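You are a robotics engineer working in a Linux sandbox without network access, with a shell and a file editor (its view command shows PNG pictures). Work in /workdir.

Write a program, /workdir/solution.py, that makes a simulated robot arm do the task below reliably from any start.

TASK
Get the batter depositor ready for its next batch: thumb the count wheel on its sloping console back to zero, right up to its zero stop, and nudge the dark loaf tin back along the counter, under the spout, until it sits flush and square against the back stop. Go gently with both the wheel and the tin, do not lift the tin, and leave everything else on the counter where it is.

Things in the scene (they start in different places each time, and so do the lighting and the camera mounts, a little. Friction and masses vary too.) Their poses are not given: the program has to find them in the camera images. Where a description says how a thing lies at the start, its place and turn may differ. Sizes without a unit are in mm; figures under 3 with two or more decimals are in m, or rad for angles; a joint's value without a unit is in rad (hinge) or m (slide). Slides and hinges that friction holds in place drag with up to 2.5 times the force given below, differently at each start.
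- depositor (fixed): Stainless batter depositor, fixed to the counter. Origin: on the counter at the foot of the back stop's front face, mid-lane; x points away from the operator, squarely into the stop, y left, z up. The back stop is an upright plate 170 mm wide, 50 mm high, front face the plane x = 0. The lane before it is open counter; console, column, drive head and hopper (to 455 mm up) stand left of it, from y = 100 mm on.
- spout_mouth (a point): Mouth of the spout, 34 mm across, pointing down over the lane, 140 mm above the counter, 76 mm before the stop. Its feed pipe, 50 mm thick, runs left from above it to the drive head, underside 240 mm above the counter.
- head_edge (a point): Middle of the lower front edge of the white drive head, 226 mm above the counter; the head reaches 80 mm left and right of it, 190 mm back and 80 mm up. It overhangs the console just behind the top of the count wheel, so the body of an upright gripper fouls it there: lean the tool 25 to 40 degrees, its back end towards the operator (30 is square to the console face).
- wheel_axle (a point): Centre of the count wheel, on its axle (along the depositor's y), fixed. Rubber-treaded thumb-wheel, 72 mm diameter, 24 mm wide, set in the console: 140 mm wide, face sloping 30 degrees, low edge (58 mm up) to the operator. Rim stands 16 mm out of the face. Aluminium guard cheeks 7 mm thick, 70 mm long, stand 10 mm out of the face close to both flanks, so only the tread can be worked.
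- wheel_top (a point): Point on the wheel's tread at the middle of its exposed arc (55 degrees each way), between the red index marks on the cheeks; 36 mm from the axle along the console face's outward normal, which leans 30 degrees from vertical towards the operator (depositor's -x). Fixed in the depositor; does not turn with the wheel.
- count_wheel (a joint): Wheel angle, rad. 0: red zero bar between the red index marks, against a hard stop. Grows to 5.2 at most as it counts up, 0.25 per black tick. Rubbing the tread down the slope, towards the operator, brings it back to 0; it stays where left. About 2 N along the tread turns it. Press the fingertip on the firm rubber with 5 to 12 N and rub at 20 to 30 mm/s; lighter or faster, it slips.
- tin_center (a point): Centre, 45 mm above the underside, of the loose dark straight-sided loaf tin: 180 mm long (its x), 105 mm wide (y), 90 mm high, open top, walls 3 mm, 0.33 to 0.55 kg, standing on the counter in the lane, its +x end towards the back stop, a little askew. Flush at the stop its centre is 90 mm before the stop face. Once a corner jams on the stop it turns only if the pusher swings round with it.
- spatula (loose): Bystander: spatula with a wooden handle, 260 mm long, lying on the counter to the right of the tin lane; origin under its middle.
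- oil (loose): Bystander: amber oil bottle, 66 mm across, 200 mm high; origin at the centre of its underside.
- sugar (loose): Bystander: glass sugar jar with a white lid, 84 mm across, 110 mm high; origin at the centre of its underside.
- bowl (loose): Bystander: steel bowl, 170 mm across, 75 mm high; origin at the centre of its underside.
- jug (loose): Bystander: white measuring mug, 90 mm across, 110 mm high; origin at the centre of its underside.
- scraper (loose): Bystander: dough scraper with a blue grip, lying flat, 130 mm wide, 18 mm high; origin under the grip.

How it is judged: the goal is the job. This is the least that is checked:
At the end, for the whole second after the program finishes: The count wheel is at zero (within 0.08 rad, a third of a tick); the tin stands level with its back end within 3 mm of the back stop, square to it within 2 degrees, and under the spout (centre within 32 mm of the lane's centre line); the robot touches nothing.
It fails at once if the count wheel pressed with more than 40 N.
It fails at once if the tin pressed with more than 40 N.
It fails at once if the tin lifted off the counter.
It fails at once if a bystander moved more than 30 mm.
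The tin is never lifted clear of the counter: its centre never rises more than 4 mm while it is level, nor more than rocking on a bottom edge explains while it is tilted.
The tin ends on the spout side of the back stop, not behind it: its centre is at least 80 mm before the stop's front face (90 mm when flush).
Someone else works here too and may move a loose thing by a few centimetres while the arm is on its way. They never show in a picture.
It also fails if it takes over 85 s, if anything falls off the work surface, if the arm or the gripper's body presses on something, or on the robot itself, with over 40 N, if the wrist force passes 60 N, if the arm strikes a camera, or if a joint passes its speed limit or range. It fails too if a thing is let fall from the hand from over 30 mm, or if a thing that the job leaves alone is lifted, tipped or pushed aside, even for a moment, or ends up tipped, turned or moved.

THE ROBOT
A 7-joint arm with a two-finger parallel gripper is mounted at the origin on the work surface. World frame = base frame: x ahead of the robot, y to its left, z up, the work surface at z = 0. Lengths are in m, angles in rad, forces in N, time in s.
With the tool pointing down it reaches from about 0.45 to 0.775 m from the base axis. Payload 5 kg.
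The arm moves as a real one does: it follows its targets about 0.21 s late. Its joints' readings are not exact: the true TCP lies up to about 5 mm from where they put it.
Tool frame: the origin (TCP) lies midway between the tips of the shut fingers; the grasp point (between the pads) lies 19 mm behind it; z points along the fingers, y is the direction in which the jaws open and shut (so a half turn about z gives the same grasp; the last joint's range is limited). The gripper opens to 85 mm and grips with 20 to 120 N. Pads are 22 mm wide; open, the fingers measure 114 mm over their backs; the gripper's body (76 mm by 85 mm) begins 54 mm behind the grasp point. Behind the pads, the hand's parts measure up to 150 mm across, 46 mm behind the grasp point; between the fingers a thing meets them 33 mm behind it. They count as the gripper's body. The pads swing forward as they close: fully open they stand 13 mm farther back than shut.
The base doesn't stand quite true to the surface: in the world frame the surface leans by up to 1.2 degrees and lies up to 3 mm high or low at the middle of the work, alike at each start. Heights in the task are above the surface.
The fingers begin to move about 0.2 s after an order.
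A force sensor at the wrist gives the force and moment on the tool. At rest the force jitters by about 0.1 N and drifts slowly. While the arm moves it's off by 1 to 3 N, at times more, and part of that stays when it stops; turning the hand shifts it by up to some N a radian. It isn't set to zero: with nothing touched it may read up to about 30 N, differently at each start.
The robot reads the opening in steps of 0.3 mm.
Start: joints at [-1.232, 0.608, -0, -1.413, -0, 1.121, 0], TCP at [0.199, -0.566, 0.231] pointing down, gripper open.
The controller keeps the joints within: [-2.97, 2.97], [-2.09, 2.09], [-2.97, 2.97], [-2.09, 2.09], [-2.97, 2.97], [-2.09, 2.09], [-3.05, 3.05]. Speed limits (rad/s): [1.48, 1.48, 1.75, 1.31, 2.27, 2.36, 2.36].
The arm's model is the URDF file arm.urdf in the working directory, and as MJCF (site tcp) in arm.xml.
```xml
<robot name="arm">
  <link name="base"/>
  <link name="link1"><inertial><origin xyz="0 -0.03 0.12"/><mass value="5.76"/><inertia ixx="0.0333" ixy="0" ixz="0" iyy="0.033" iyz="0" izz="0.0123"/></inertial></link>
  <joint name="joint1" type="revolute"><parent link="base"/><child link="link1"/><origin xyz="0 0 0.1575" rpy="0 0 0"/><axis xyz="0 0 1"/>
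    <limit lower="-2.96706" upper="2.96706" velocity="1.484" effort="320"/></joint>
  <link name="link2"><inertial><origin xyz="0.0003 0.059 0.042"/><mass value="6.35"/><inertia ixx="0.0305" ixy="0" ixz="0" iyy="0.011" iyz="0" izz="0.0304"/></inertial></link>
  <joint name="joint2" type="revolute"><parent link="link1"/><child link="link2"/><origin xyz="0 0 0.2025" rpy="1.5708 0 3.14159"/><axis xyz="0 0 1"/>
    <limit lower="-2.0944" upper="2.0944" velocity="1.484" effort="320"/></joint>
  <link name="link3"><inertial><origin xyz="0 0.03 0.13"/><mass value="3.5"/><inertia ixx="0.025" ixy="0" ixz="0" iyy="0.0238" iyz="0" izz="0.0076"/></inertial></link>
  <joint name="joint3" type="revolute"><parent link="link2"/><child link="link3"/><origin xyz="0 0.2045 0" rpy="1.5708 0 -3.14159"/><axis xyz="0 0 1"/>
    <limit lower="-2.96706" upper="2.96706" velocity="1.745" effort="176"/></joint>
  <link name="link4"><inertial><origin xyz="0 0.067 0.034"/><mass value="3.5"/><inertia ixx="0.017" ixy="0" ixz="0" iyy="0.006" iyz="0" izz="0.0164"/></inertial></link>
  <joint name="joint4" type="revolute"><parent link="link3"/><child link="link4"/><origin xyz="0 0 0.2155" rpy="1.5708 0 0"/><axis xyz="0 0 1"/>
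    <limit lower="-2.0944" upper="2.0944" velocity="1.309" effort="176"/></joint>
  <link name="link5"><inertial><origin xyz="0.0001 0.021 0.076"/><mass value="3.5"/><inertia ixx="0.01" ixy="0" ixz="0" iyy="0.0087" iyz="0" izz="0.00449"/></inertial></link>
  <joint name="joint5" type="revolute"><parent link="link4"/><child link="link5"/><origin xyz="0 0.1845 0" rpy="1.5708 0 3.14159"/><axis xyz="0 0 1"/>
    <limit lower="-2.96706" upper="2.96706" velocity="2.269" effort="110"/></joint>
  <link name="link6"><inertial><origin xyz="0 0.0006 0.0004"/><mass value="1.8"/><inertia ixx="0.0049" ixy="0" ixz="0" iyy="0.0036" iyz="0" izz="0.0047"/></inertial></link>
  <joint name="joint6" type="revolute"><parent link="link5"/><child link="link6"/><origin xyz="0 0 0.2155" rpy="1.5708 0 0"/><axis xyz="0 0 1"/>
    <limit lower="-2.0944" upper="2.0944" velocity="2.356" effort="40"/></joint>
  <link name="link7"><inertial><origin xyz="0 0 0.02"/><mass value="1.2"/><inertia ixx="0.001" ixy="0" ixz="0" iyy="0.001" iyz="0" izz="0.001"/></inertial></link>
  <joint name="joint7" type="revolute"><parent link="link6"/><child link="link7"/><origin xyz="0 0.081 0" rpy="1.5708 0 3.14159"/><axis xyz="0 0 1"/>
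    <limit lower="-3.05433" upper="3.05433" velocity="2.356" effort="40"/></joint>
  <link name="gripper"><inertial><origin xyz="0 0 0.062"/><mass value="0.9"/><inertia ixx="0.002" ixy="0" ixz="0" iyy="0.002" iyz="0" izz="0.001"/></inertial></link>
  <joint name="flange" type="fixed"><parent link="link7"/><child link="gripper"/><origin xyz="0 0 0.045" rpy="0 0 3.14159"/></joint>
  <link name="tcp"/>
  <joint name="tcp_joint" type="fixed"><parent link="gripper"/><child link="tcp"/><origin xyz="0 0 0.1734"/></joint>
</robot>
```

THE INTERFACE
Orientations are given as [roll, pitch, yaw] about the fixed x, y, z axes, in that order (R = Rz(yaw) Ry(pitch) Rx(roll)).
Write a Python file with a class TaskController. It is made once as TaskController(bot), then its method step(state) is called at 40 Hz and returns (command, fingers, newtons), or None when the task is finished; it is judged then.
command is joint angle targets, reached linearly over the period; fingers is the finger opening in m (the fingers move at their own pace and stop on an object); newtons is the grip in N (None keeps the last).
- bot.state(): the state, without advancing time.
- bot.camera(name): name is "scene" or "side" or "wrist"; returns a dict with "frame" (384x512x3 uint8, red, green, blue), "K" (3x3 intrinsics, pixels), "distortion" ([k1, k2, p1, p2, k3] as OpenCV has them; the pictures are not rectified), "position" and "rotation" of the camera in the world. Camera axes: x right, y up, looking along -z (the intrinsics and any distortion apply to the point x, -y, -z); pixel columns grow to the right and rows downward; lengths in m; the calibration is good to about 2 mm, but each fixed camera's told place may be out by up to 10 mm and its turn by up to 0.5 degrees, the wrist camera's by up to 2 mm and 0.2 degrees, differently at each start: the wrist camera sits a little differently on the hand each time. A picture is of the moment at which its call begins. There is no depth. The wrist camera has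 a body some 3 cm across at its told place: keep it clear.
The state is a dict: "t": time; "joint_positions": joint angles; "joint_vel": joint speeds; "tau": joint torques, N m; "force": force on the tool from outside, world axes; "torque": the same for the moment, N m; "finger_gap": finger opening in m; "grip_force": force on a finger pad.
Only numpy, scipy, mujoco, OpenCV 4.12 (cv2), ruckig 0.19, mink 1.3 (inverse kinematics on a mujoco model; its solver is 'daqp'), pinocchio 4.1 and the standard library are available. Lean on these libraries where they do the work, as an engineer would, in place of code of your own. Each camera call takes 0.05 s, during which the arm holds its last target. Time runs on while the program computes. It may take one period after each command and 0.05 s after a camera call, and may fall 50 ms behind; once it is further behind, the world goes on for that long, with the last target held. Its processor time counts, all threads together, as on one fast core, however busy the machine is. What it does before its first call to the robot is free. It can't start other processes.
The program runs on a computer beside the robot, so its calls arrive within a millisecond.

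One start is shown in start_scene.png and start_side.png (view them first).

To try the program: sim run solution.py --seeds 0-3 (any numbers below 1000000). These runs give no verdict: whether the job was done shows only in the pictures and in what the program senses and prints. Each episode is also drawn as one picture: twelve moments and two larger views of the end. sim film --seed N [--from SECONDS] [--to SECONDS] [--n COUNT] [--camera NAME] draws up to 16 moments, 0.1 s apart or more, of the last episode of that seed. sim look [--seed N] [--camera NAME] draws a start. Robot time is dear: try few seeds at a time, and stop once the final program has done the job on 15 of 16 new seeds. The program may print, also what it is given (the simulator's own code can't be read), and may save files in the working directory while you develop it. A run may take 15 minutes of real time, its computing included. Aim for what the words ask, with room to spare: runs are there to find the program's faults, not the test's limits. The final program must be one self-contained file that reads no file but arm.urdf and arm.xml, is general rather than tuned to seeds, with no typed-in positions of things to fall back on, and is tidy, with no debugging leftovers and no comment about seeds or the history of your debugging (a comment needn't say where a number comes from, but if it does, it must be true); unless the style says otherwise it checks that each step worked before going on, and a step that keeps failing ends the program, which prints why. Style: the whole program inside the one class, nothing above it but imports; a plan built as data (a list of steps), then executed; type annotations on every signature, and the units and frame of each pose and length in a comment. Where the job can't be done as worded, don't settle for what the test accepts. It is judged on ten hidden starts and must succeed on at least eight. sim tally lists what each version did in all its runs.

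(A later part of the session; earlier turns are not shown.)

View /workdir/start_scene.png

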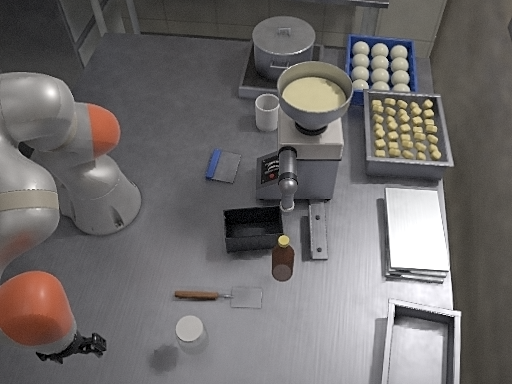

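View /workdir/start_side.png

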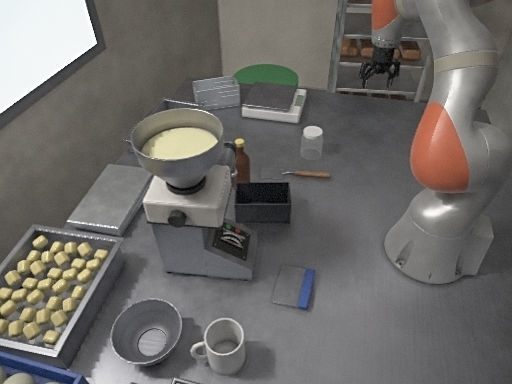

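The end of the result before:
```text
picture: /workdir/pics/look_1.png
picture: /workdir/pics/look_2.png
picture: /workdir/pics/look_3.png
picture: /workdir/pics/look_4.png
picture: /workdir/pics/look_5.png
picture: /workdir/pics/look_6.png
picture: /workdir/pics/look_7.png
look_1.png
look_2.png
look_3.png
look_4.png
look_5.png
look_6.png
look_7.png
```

```bash
cd /workdir; python -c "
import cv2
I=[cv2.imread(f'pics/look_{i}.png') for i in range(1,8)]
print([i.shape for i in I])
cv2.imwrite('z.png',cv2.vconcat([cv2.hconcat(I[0:3]),cv2.hconcat(I[3:6])]))"
```

View /workdir/z.png

View /workdir/pics/look_7.png

```text
[(384, 512, 3), (384, 512, 3), (384, 512, 3), (384, 512, 3), (384, 512, 3), (384, 512, 3), (384, 512, 3)]
```

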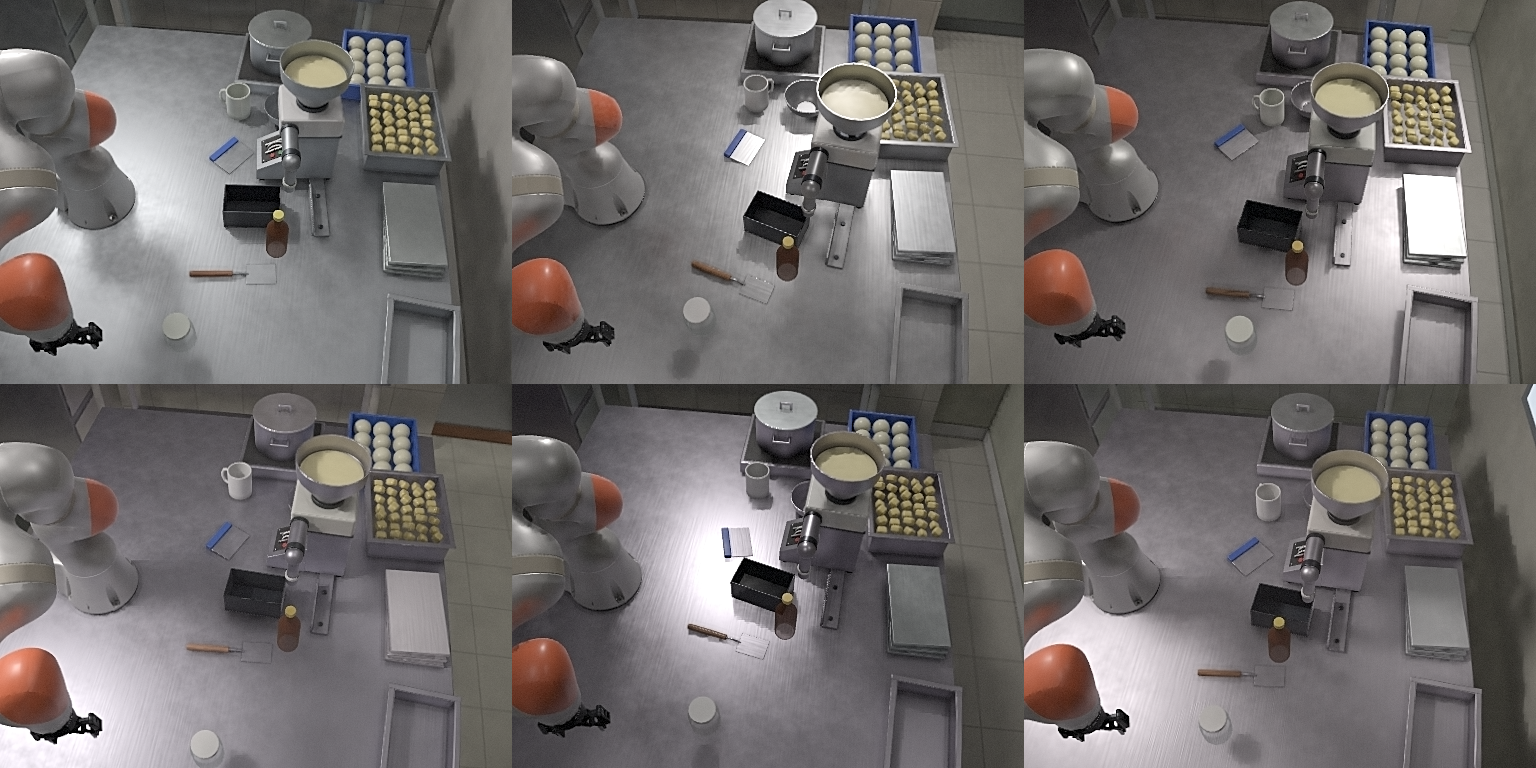

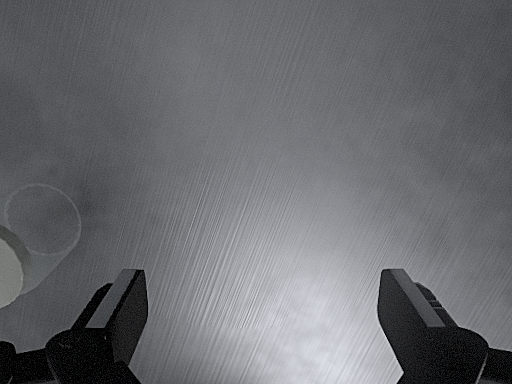

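```bash
cd /workdir; mkdir -p dev data; cat > dev/probe0.py <<'E'
import numpy as np, pickle, mujoco, time
class TaskController:
    def __init__(s,bot):
        s.bot=bot
    def step(s,st):
        np.set_printoptions(precision=4,suppress=True)
        print(st)
        m=mujoco.MjModel.from_xml_path('arm.xml');d=mujoco.MjData(m);d.qpos[:]=st['joint_positions'];mujoco.mj_kinematics(m,d)
        p=d.site_xpos[0];R=d.site_xmat[0].reshape(3,3);print(p,R)
        out={}
        for n in ['scene','side','wrist']:
            c=s.bot.camera(n);out[n]=c
            print(n,{k:np.array(v) for k,v in c.items() if k!='frame'})
        print(R.T@(np.array(c['position'])-p), R.T@np.array(c['rotation']))
        pickle.dump(out,open(f'data/p0_{int(time.time()*1000)}.pkl','wb'))
        return None
E
sim run dev/probe0.py --seeds 1; ls data
```

```text
seed 1: ran (1.45 s)
  peaks (forces smoothed over 0.04 s; joint_speed as a share of its limit): {'wrist_N': 0.03, 'joint_speed': 0.0}
  printed:
    {'t': 0.0, 'joint_positions': array([-1.232 ,  0.6078,  0.    , -1.4132,  0.    ,  1.1206, -0.    ]), 'joint_vel': array([-0.0027, -0.0001,  0.0036,  0.0031,  0.0021,  0.0019,  0.0016]), 'tau': array([ -0.9807, -57.9699,  -0.9   ,  24.0052,  -0.6857,  -0.0159,
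             0.0088]), 'force': array([ 0.8394, -5.5951, -2.5063]), 'torque': array([ 0.016 , -0.0089,  0.0111]), 'grip_force': 0.0, 'finger_gap': 0.085312}
    [ 0.1994 -0.5659  0.2313] [[ 0.3324 -0.9432 -0.    ]
     [-0.9432 -0.3324  0.    ]
     [-0.     -0.     -1.    ]]
    scene {'K': array([[482.524 ,   0.    , 258.5048],
           [  0.    , 482.524 , 187.5456],
           [  0.    ,   0.    ,   1.    ]]), 'distortion': array([-0.1064,  0.    ,  0.    ,  0.    ,  0.    ]), 'position': array([ 0.6358, -0.854 ,  1.3085]), 'rotation': array([ 0.6452, -0.0206,  0.1382])}
    side {'K': array([[385.1428,   0.    , 253.9   ],
           [  0.    , 385.1428, 190.3095],
           [  0.    ,   0.    ,   1.    ]]), 'distortion': array([-0.0239,  0.    ,  0.    ,  0.    ,  0.    ]), 'position': array([0.3209, 0.831 , 0.921 ]), 'rotation': array([ 0.8307,  0.0304, -2.9029])}
    wrist {'K': array([[401.4876,   0.    , 253.5324],
           [  0.    , 401.4876, 193.8984],
           [  0.    ,   0.    ,   1.    ]]), 'distortion': array([-0.0656,  0.    ,  0.    ,  0.    ,  0.    ]), 'position': array([ 0.2291, -0.637 ,  0.3736]), 'rotation': array([-0.3072, -0.001 , -2.8022])}
    [ 0.077  -0.0044 -0.1423] [-0.1011  0.29    2.8022]
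1 run
p0_1799217099498.pkl
```

```bash
cd /workdir; cat > dev/u.py <<'E'
import numpy as np, cv2, pickle, glob
from scipy.spatial.transform import Rotation as Ro
np.set_printoptions(precision=4,suppress=True,linewidth=160)
def Rc(c): return Ro.from_euler('xyz',c['rotation']).as_matrix()@np.diag([1,-1,-1.])
def ray(c,uv):
    n=cv2.undistortPoints(np.array(uv,float).reshape(-1,1,2),np.array(c['K']),np.array(c['distortion'])).reshape(-1,2)
    d=np.c_[n,np.ones(len(n))]@Rc(c).T
    return d/np.linalg.norm(d,axis=1)[:,None]
def onz(c,uv,z):
    d=ray(c,uv);p=np.array(c['position']);return p+d*((z-p[2])/d[:,2])[:,None]
def tri(obs):
    A=0;b=0
    for c,uv in obs:
        d=ray(c,uv)[0];M=np.eye(3)-np.outer(d,d);A=A+M;b=b+M@c['position']
    return np.linalg.solve(A,b)
def proj(c,P):
    q=(np.atleast_2d(P)-c['position'])@Rc(c);n=q[:,:2]/q[:,2:];r=(n**2).sum(1)[:,None]
    K=np.array(c['K']);return n*(1+c['distortion'][0]*r)*[K[0,0],K[1,1]]+K[:2,2]
E
python -c "
from dev.u import *
o=pickle.load(open(glob.glob('data/p0*')[0],'rb'))
s=o['scene']
print('tin',onz(s,[[223,185],[280,185],[280,205],[223,205]],.09))
print('stop',onz(s,[[310,181],[313,224]],.05))
print('red',onz(s,[[271,160]],.11))
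print('batter',onz(s,[[316,70]],.43))
print('oil',onz(s,[[279,215]],.2))
cv2.imwrite('z.png',cv2.resize(cv2.hconcat([s['frame'][100:300,180:380],o['side']['frame'][110:310,120:320]])[...,::-1],None,fx=4,fy=4,interpolation=cv2.INTER_CUBIC))
"
```

View /workdir/z.png

```text
tin [[ 0.4216  0.0508  0.09  ]
 [ 0.6004  0.0786  0.09  ]
 [ 0.609   0.0015  0.09  ]
 [ 0.4356 -0.0252  0.09  ]]
stop [[ 0.6958  0.141   0.05  ]
 [ 0.7177 -0.0264  0.05  ]]
red [[0.5607 0.1604 0.11  ]]
batter [[0.6661 0.2407 0.43  ]]
oil [[ 0.6125 -0.1096  0.2   ]]
```

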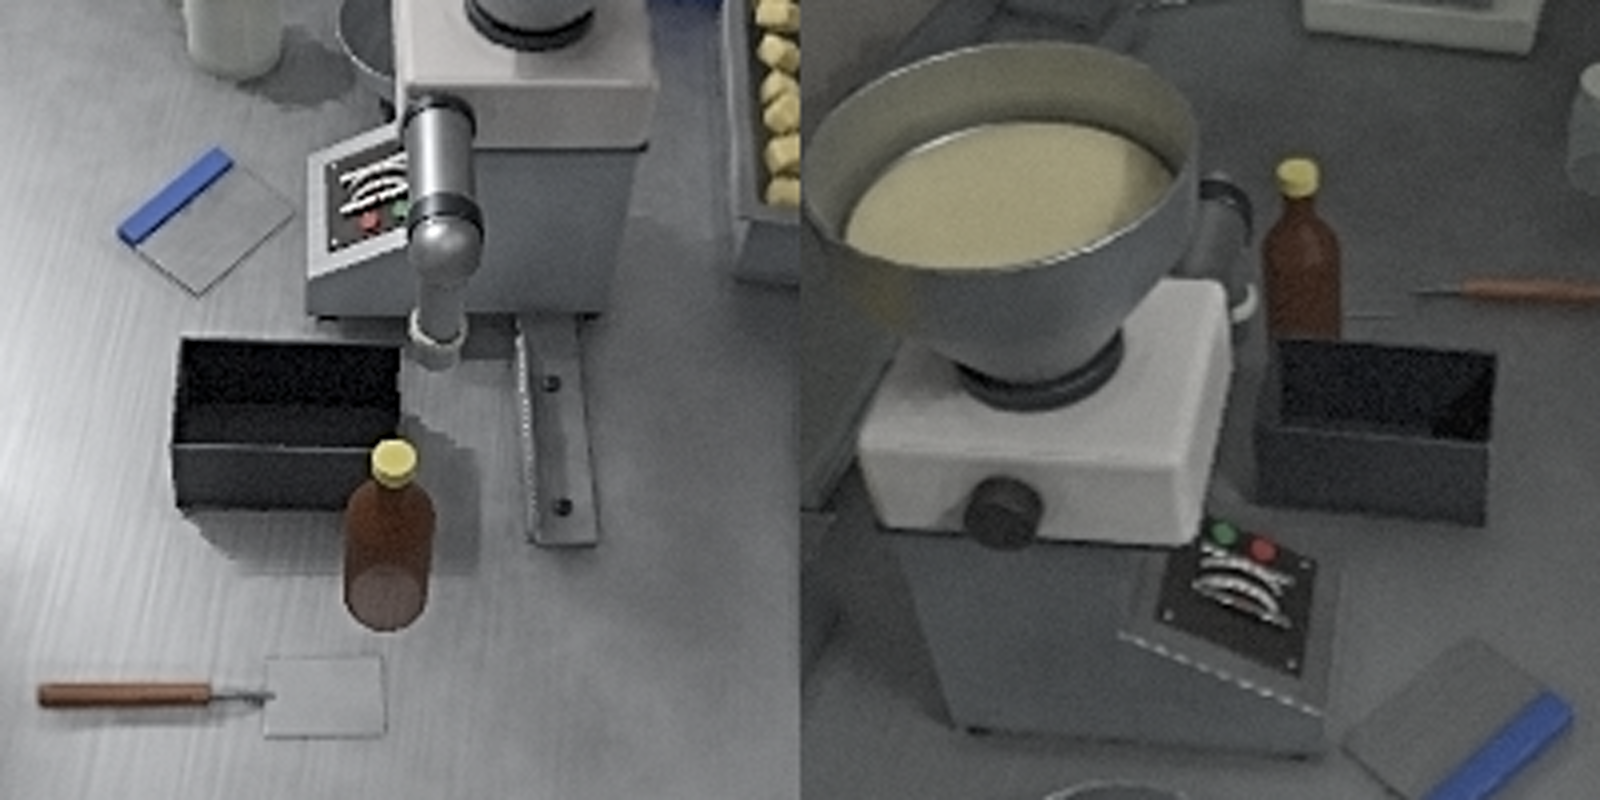

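```bash
cd /workdir; cat > dev/kin.py <<'E'
import numpy as np, mujoco, mink
from scipy.spatial.transform import Rotation as Ro
m=mujoco.MjModel.from_xml_path('arm.xml')
cfg=mink.Configuration(m)
def tool(yaw,lean):
    return Ro.from_euler('z',yaw).as_matrix()@Ro.from_euler('y',-lean).as_matrix()@np.diag([-1,1,-1.])
def ik(p,R,q0,ref,n=60):
    cfg.update(np.array(q0,float))
    t=mink.FrameTask('tcp','site',1.,.5,lm_damping=1e-3);t.set_target(mink.SE3.from_rotation_and_translation(mink.SO3.from_matrix(R),np.array(p,float)))
    po=mink.PostureTask(m,np.array([0,0,.01,0,0,0,0]));po.set_target(np.array(ref,float))
    for i in range(n):
        v=mink.solve_ik(cfg,[t,po],1.,'daqp',1e-6,limits=[mink.ConfigurationLimit(m,min_distance_from_limits=.03)]);cfg.integrate_inplace(v*min(1,.3/max(abs(v).max(),1e-9)),1.)
    return cfg.q.copy(),np.linalg.norm(t.compute_error(cfg))
if __name__=='__main__':
  np.set_printoptions(precision=2,suppress=True,linewidth=160)
  for q3,q7 in [(.5,2.7),(.5,-2.7),(-.5,2.7),(-.5,-2.7)]:
    print(q3,q7)
    ref=[-q3,.6,q3,-1.8,0,.7,q7]
    for p,yaw,lean in [((.43,0,.06),0,0),((.43,0,.06),.35,0),((.43,0,.06),-.35,0),((.55,0,.06),0,0),((.56,.2,.12),.15,.52),((.55,.1,.12),-.2,.52),((.6,.2,.12),-.2,.52),((.47,.08,.25),0,0),((.5,.15,.2),0,.3)]:
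        print(p,yaw,lean,*ik(p,tool(yaw,lean),ref,ref))
E
python dev/kin.py
```

```text
0.5 2.7
(0.43, 0, 0.06) 0 0 [ 0.1   0.6  -0.12 -2.04  0.13  0.51  3.02] 0.0006803736763774213
(0.43, 0, 0.06) 0.35 0 [-0.2   0.61  0.24 -2.04 -0.27  0.53  3.02] 0.00029547637375056416
(0.43, 0, 0.06) -0.35 0 [ 0.39  0.65 -0.48 -2.04  0.54  0.58  3.02] 0.0011591931311143943
(0.55, 0, 0.06) 0 0 [ 0.1   0.77 -0.14 -1.67  0.15  0.71  3.02] 0.0006522723199760076
(0.56, 0.2, 0.12) 0.15 0.52 [ 0.67  0.6  -0.33 -1.98  0.42  0.09  3.02] 0.0010728610016656813
(0.55, 0.1, 0.12) -0.2 0.52 [ 0.82  0.63 -0.63 -2.05  0.71  0.13  3.02] 0.0016050083556903385
(0.6, 0.2, 0.12) -0.2 0.52 [ 1.16  0.95 -0.99 -1.8   1.04  0.45  3.02] 0.002321155552403797
(0.47, 0.08, 0.25) 0 0 [ 0.77  0.42 -0.77 -1.79  0.33  1.06  3.02] 0.0018391439787150837
(0.5, 0.15, 0.2) 0 0.3 [ 1.07  0.5  -0.9  -1.96  0.54  0.62  3.02] 0.0017910343757898699
0.5 -2.7
(0.43, 0, 0.06) 0 0 [-0.41  0.65  0.5  -2.04 -0.56  0.58 -2.66] 3.977437383104341e-16
(0.43, 0, 0.06) 0.35 0 [-0.41  0.65  0.5  -2.04 -0.56  0.58 -3.01] 2.342840229615247e-16
(0.43, 0, 0.06) -0.35 0 [-0.41  0.65  0.5  -2.04 -0.56  0.58 -2.31] 2.0014830212433605e-16
(0.55, 0, 0.06) 0 0 [-0.35  0.83  0.5  -1.67 -0.53  0.78 -2.75] 3.519834855210336e-16
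(0.56, 0.2, 0.12) 0.15 0.52 [ 0.    0.63  0.5  -1.98 -1.45  0.38 -1.61] 2.482534153247273e-16
(0.55, 0.1, 0.12) -0.2 0.52 [-0.1   0.6   0.5  -2.05 -1.49  0.49 -1.33] 5.640599496620651e-16
(0.6, 0.2, 0.12) -0.2 0.52 [ 0.09  0.72  0.5  -1.8  -1.31  0.63 -1.44] 2.482534153247273e-16
(0.47, 0.08, 0.25) 0 0 [-0.23  0.36  0.5  -1.79 -0.2   1.04 -2.8 ] 5.147892387644517e-16
(0.5, 0.15, 0.2) 0 0.3 [-0.07  0.38  0.5  -1.96 -0.52  0.61 -2.37] 0.0
-0.5 2.7
(0.43, 0, 0.06) 0 0 [ 0.41  0.65 -0.5  -2.04  0.56  0.58  2.66] 5.450279139410072e-16
(0.43, 0, 0.06) 0.35 0 [ 0.41  0.65 -0.5  -2.04  0.56  0.58  2.31] 3.002224531865041e-16
(0.43, 0, 0.06) -0.35 0 [ 0.41  0.65 -0.5  -2.04  0.56  0.58  3.01] 0.0
(0.55, 0, 0.06) 0 0 [ 0.35  0.83 -0.5  -1.67  0.53  0.78  2.75] 2.833087542121142e-17
(0.56, 0.2, 0.12) 0.15 0.52 [ 0.81  0.63 -0.5  -1.98  1.02  0.15  2.48] 3.6743392481035993e-16
(0.55, 0.1, 0.12) -0.2 0.52 [ 0.83  0.63 -0.64 -2.05  0.72  0.13  3.02] 0.0001920530930728604
(0.6, 0.2, 0.12) -0.2 0.52 [ 1.17  0.95 -1.   -1.8   1.05  0.46  3.02] 0.0007834366344131793
(0.47, 0.08, 0.25) 0 0 [ 0.78  0.42 -0.77 -1.79  0.33  1.06  3.02] 0.00039539112907260155
(0.5, 0.15, 0.2) 0 0.3 [ 1.08  0.5  -0.91 -1.96  0.54  0.62  3.02] 0.0005192089131052243
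-0.5 -2.7
(0.43, 0, 0.06) 0 0 [-0.1   0.6   0.12 -2.04 -0.13  0.51 -3.02] 0.0006803570972621842
(0.43, 0, 0.06) 0.35 0 [-0.39  0.65  0.48 -2.04 -0.54  0.58 -3.02] 0.001159175916143405
(0.43, 0, 0.06) -0.35 0 [ 0.2   0.61 -0.24 -2.04  0.27  0.53 -3.02] 0.0002954592551209945
(0.55, 0, 0.06) 0 0 [-0.1   0.77  0.14 -1.67 -0.15  0.71 -3.02] 0.0006522585911438278
(0.56, 0.2, 0.12) 0.15 0.52 [ 0.64  0.59 -0.29 -1.98  0.18  0.09 -3.02] 0.00024809296396825753
(0.55, 0.1, 0.12) -0.2 0.52 [ 0.72  0.6  -0.5  -2.05  0.05  0.1  -2.63] 4.855242786854203e-16
(0.6, 0.2, 0.12) -0.2 0.52 [ 0.84  0.72 -0.5  -1.8  -0.04  0.28 -2.38] 7.195067539997724e-16
(0.47, 0.08, 0.25) 0 0 [ 0.3   0.33 -0.16 -1.79  0.06  1.02 -3.02] 0.0006874861885784938
(0.5, 0.15, 0.2) 0 0.3 [ 0.77  0.38 -0.5  -1.96  0.16  0.56 -2.95] 1.3877787807814457e-16
```

```bash
cd /workdir; cat > dev/probe1.py <<'E'
import numpy as np, pickle, mujoco, time, mink
from scipy.spatial.transform import Rotation as Ro
E
sed -n '3,/return cfg.q.copy/p' dev/kin.py >> dev/probe1.py; cat >> dev/probe1.py <<'E'
class TaskController:
    def __init__(s,bot):
        s.bot=bot;ref=[-.4,.5,.6,-1.8,-.4,.8,-2.6]
        s.Q=[ik(p,tool(y,l),ref,ref)[0] for p,y,l in [((.43,-.08,.30),0,0),((.44,.02,.26),0,0.1),((.45,.17,.27),0,.2),((.45,.18,.21),0,0.05)]]
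        s.g=s.run()
    def run(s):
        out=[]
        for n in ['scene','side']: out.append(s.bot.camera(n))
        q=np.array(s.bot.state()['joint_positions'])
        for Q in s.Q:
            T=max(.8,1.9*np.max(abs(Q-q)/np.array([1.48,1.48,1.75,1.31,2.27,2.36,2.36]))/.8);n=int(T*40)
            for i in range(1,n+1):
                u=i/n;yield q+(Q-q)*(10*u**3-15*u**4+6*u**5),.085,None
            q=Q
            for i in range(16): yield q,.085,None
            c=s.bot.camera('wrist');c['st']=s.bot.state();out.append(c)
        for i in range(40): yield q,0,None
        c=s.bot.camera('wrist');c['st']=s.bot.state();out.append(c)
        pickle.dump(out,open(f'data/p1_{int(time.time()*1000)}.pkl','wb'))
    def step(s,st): return next(s.g,None)
E
sim run dev/probe1.py --seeds 1-3; python -c "
from dev.u import *
for k,f in enumerate(sorted(glob.glob('data/p1*'))):
    o=pickle.load(open(f,'rb'));I=[c['frame'] for c in o[1:]]
    cv2.imwrite(f'z{k}.png',cv2.vconcat([cv2.hconcat(I[0:3]),cv2.hconcat(I[3:6])])[...,::-1])
"
```

View /workdir/z0.png

View /workdir/z1.png

View /workdir/z2.png

```text
seed 1: ran (9.82 s)
  peaks (forces smoothed over 0.04 s; joint_speed as a share of its limit): {'wrist_N': 2.05, 'joint_speed': 0.78}
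seed 2: ran (9.82 s)
  peaks (forces smoothed over 0.04 s; joint_speed as a share of its limit): {'wrist_N': 2.05, 'joint_speed': 0.78}
seed 3: ran (9.82 s)
  peaks (forces smoothed over 0.04 s; joint_speed as a share of its limit): {'wrist_N': 2.05, 'joint_speed': 0.78}
seed 1 drawn, picture: /workdir/pics/film_4_1.png
seed 2 drawn, picture: /workdir/pics/film_4_2.png
seed 3 drawn, picture: /workdir/pics/film_4_3.png
3 run
```

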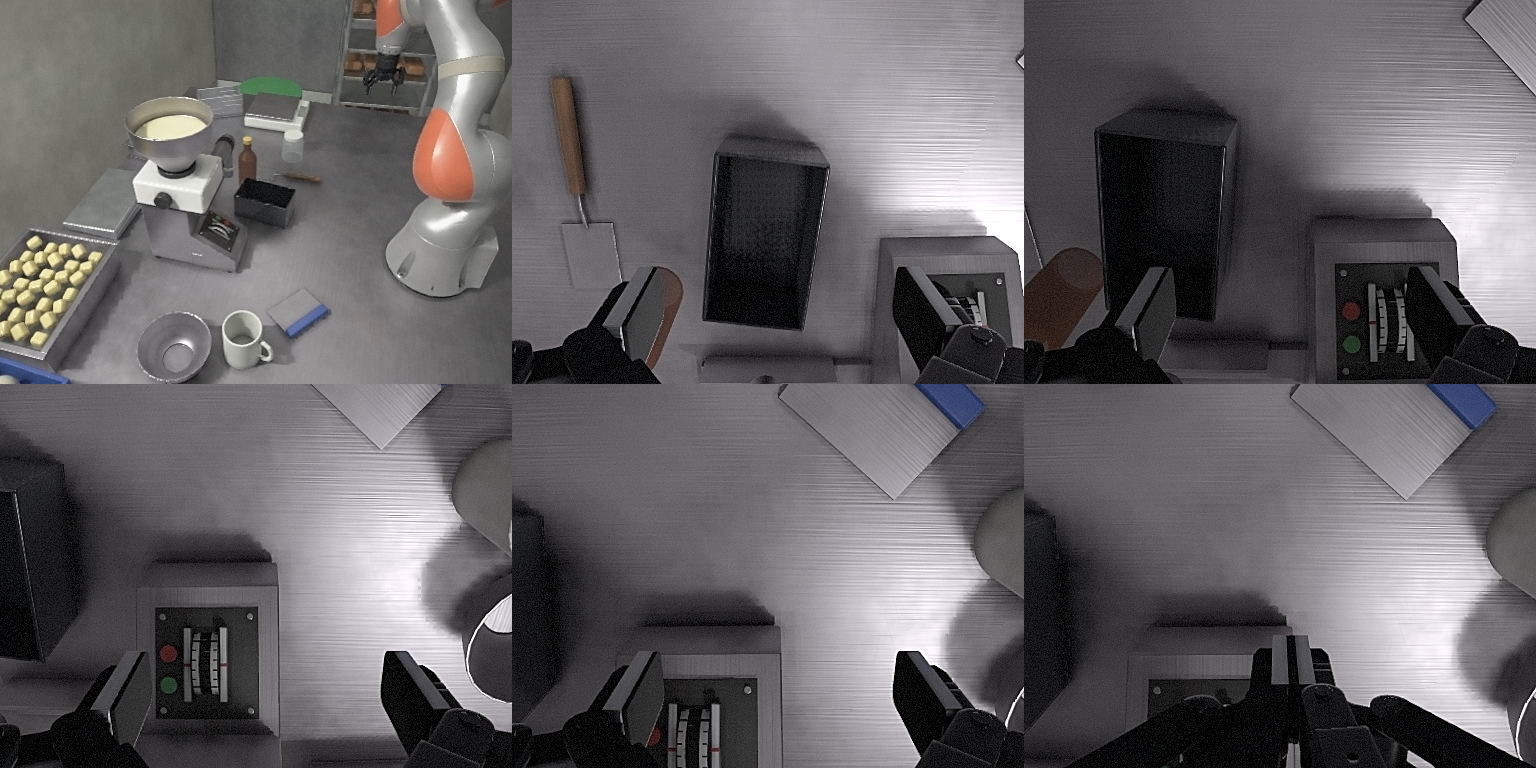

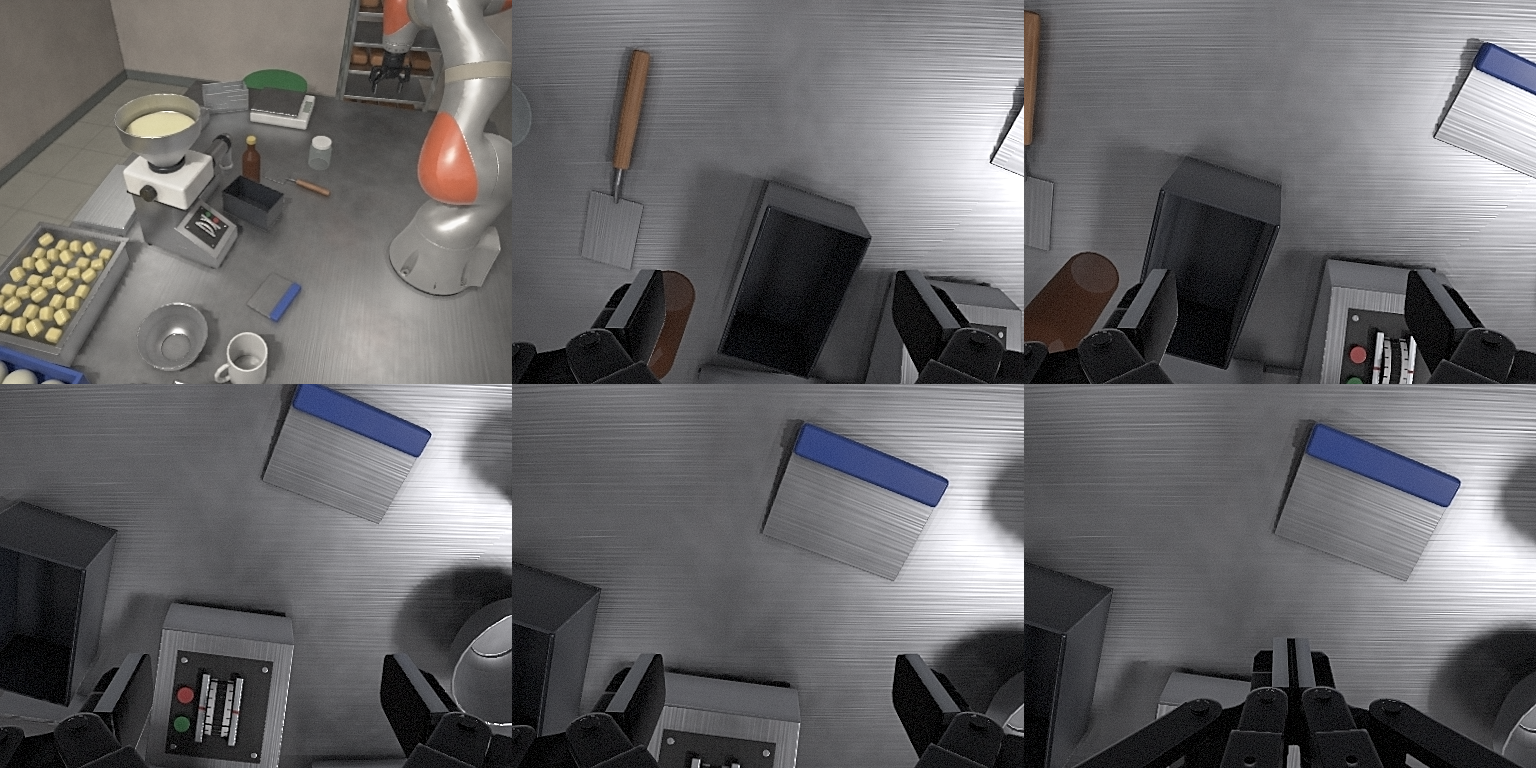

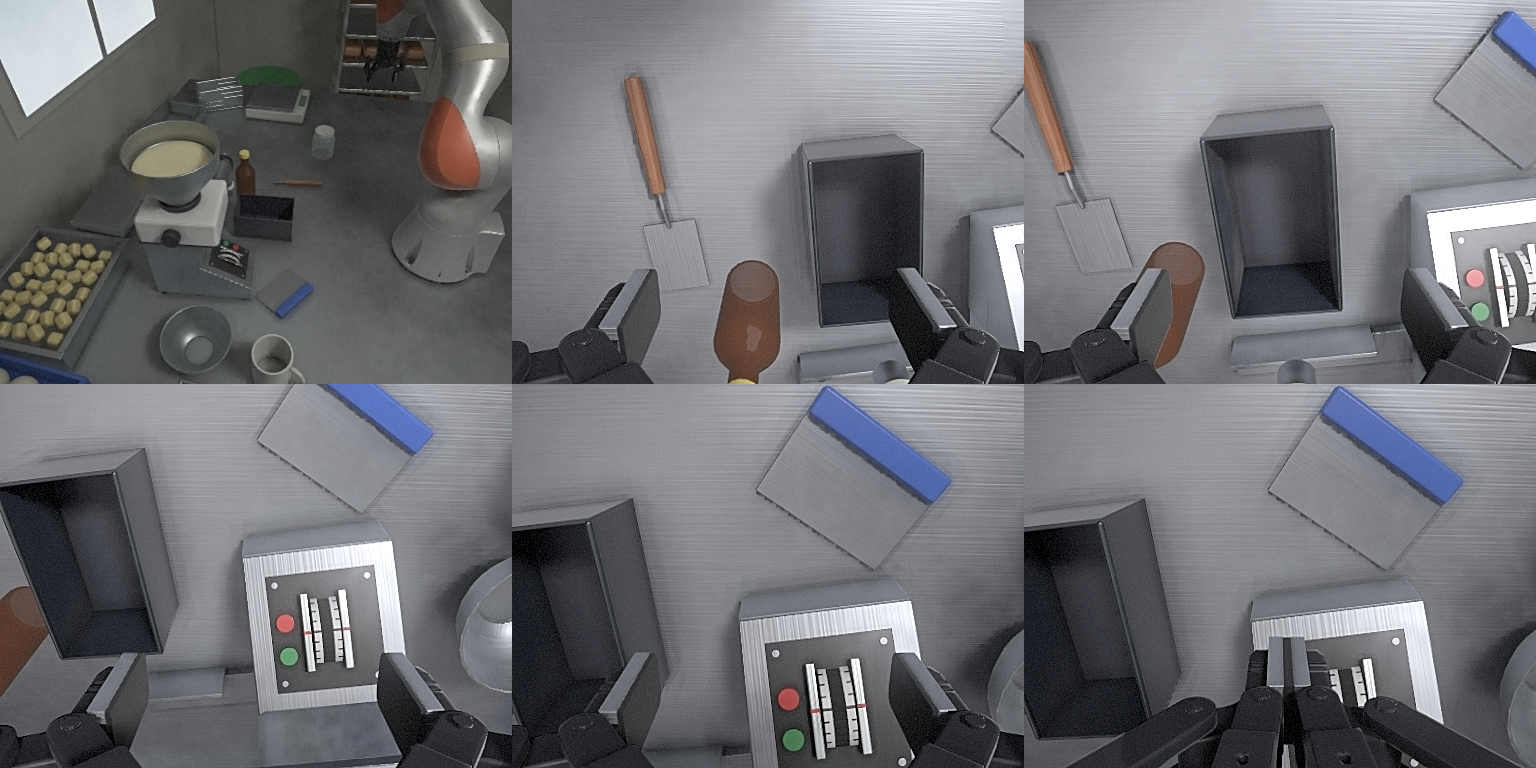

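```bash
cd /workdir; python -c "
from dev.u import *
F=sorted(glob.glob('data/p1*'));O=[pickle.load(open(f,'rb')) for f in F]
def cr(c,x,y): return cv2.resize(c['frame'][y:y+192,x:x+170],None,fx=4,fy=4,interpolation=cv2.INTER_CUBIC)
cv2.imwrite('z.png',cv2.hconcat([cr(O[0][4],125,170),cr(O[1][4],135,192),cr(O[2][4],235,150)])[...,::-1])
"
```

View /workdir/z.png

View /workdir/pics/film_4_1.png

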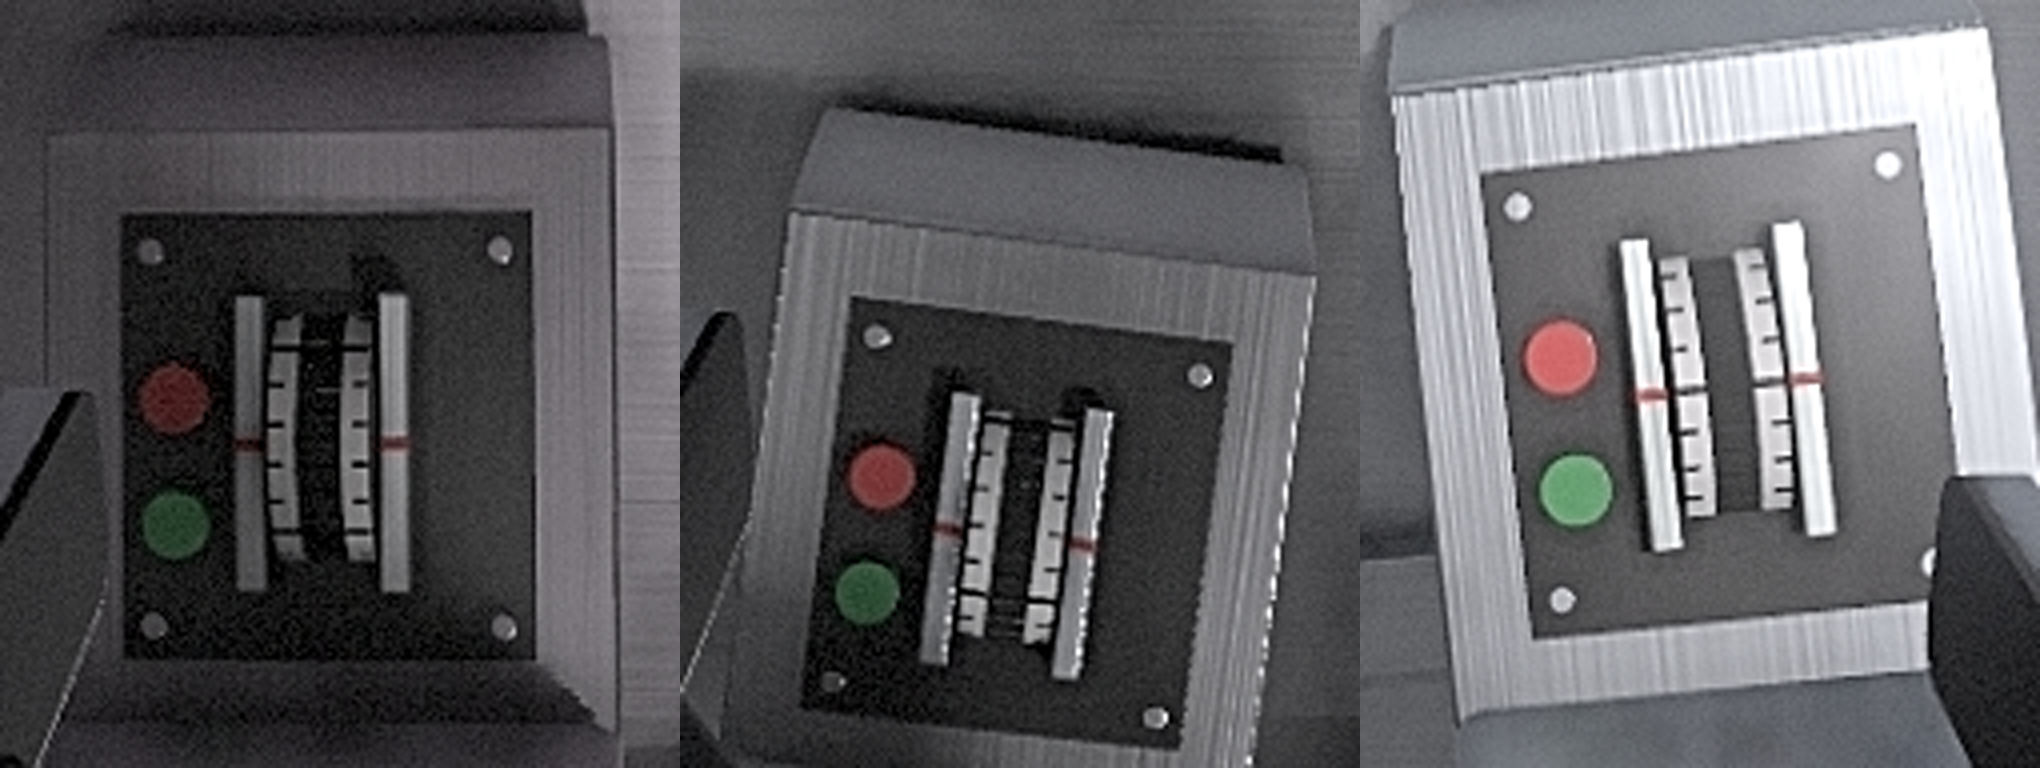

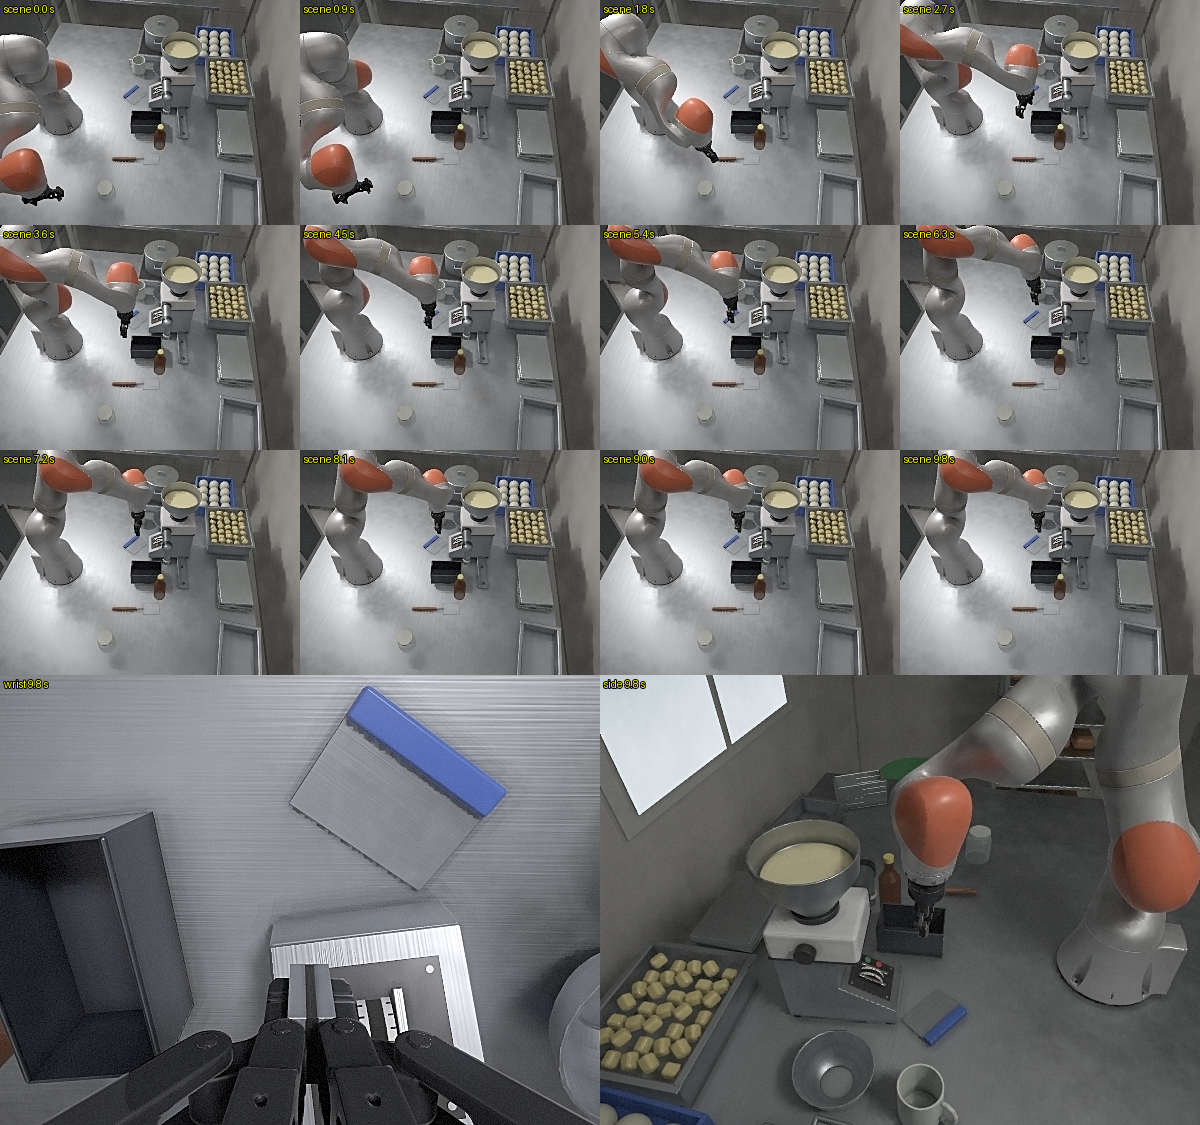

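```bash
cd /workdir; cat > dev/fit.py <<'E'
from dev.u import *
from scipy.optimize import least_squares
F=sorted(glob.glob('data/p1*'));O=[pickle.load(open(f,'rb')) for f in F]
D=[((125,170,0),dict(e0=(48,132),e1=(611,128),p0=(121,212),p1=(531,211),p2=(537,660),p3=(125,660),s0=(150,250),s1=(499,249),s2=(504,627),s3=(153,626),r=(174,399),g=(175,525),i0=(249,444),i1=(395,443))),
((135,192,680),dict(e0=(790,210),e1=(1315,276),p0=(853,296),p1=(1233,344),p2=(1180,750),p3=(801,708),s0=(877,336),s1=(1200,375),s2=(1155,717),s3=(832,681),r=(882,477),g=(867,593),i0=(947,528),i1=(1082,545))),
((235,150,1360),dict(e0=(1392,96),e1=(1988,27),p0=(1482,173),p1=(1916,123),p3=(1534,638),s0=(1517,206),s1=(1887,164),s3=(1562,599),r=(1560,357),g=(1575,490),i0=(1651,396),i1=(1805,379)))]
H=dict(e=0,p=.001,s=.002,r=.005,g=.005,i=.010)
FR=Ro.from_euler('y',-np.pi/6).as_matrix()
for k,((x0,y0,sh),pts) in enumerate(D):
    c=O[k][4];uv={n:np.array([x0+(p[0]-sh+.5)/4-.5,y0+(p[1]+.5)/4-.5]) for n,p in pts.items()}
    def loc(x,n):
        R=Ro.from_euler('z',x[3]).as_matrix()@FR;o=R.T@(c['position']-x[:3]);d=R.T@ray(c,uv[n])[0]
        return o+d*(H[n[0]]-o[2])/d[2]
    r=least_squares(lambda x:np.r_[loc(x,'e0')[:2]-[0,-.07],loc(x,'e1')[:2]-[0,.07]],[.5,.2,.058,0])
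    print(k,r.x,np.degrees(r.x[3]))
    for n in uv: print('  ',n,(loc(r.x,n)*1000).round(1),end='')
    print()
    # top views at z=.05
    T=[]
    for v in (0,1,2,3,4):
        cc=O[k][v];X,Y=np.meshgrid(np.arange(-.1,.3,.001),np.arange(.1,-.3,-.001))
        P=np.c_[X.ravel(),Y.ravel(),np.full(X.size,-.008)]@Ro.from_euler('z',r.x[3]).as_matrix().T+r.x[:3]
        u=proj(cc,P).reshape(*X.shape,2).astype('f4');im=cv2.remap(cc['frame'],u[...,0],u[...,1],cv2.INTER_CUBIC)
        for g in range(0,400,50): im[::4,g]=(255,0,0);im[g,::4]=(255,0,0)
        T.append(im)
    cv2.imwrite(f'z{k}.png',cv2.hconcat(T)[...,::-1])
cv2.imwrite('z.png',cv2.vconcat([cv2.imread(f'z{k}.png') for k in range(3)]))
E
python -m dev.fit
```

View /workdir/z.png

```text
0 [0.5464 0.119  0.0507 0.009 ] 0.5160058910713198
   e0 [  0. -70.   0.]   e1 [ 0. 70.  0.]   p0 [ 19.9 -51.5   1. ]   p1 [20.3 50.1  1. ]   p2 [131.5  50.7   1. ]   p3 [131.4 -51.6   1. ]   s0 [ 29.3 -44.1   2. ]   s1 [29.5 42.1  2. ]   s2 [122.9  42.6   2. ]   s3 [122.5 -44.3   2. ]   r [ 65.6 -37.7   5. ]   g [ 96.6 -37.8   5. ]   i0 [ 75.7 -18.5  10. ]   i1 [75.6 16.8 10. ]
1 [ 0.6062  0.1389  0.0539 -0.1545] -8.851369030183443
   e0 [  0. -70.   0.]   e1 [ 0. 70.  0.]   p0 [ 20.1 -50.7   1. ]   p1 [20.5 50.3  1. ]   p2 [130.6  51.    1. ]   p3 [129.9 -50.2   1. ]   s0 [ 29.5 -43.    2. ]   s1 [29.5 42.6  2. ]   s2 [121.9  43.    2. ]   s3 [121.4 -43.    2. ]   r [ 65.3 -36.8   5. ]   g [ 96.  -36.7   5. ]   i0 [ 75.  -18.3  10. ]   i1 [75.5 16.9 10. ]
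2 [0.5046 0.2245 0.0533 0.1297] 7.430634470494163
   e0 [ -0. -70.   0.]   e1 [-0. 70.  0.]   p0 [ 20.5 -50.9   1. ]   p1 [20.3 50.5  1. ]   p3 [130.2 -50.9   1. ]   s0 [ 29.1 -43.6   2. ]   s1 [29.  42.6  2. ]   s3 [121.5 -43.4   2. ]   r [ 64.9 -37.6   5. ]   g [ 95.8 -37.6   5. ]   i0 [ 75.4 -18.1  10. ]   i1 [75.3 17.  10. ]
```

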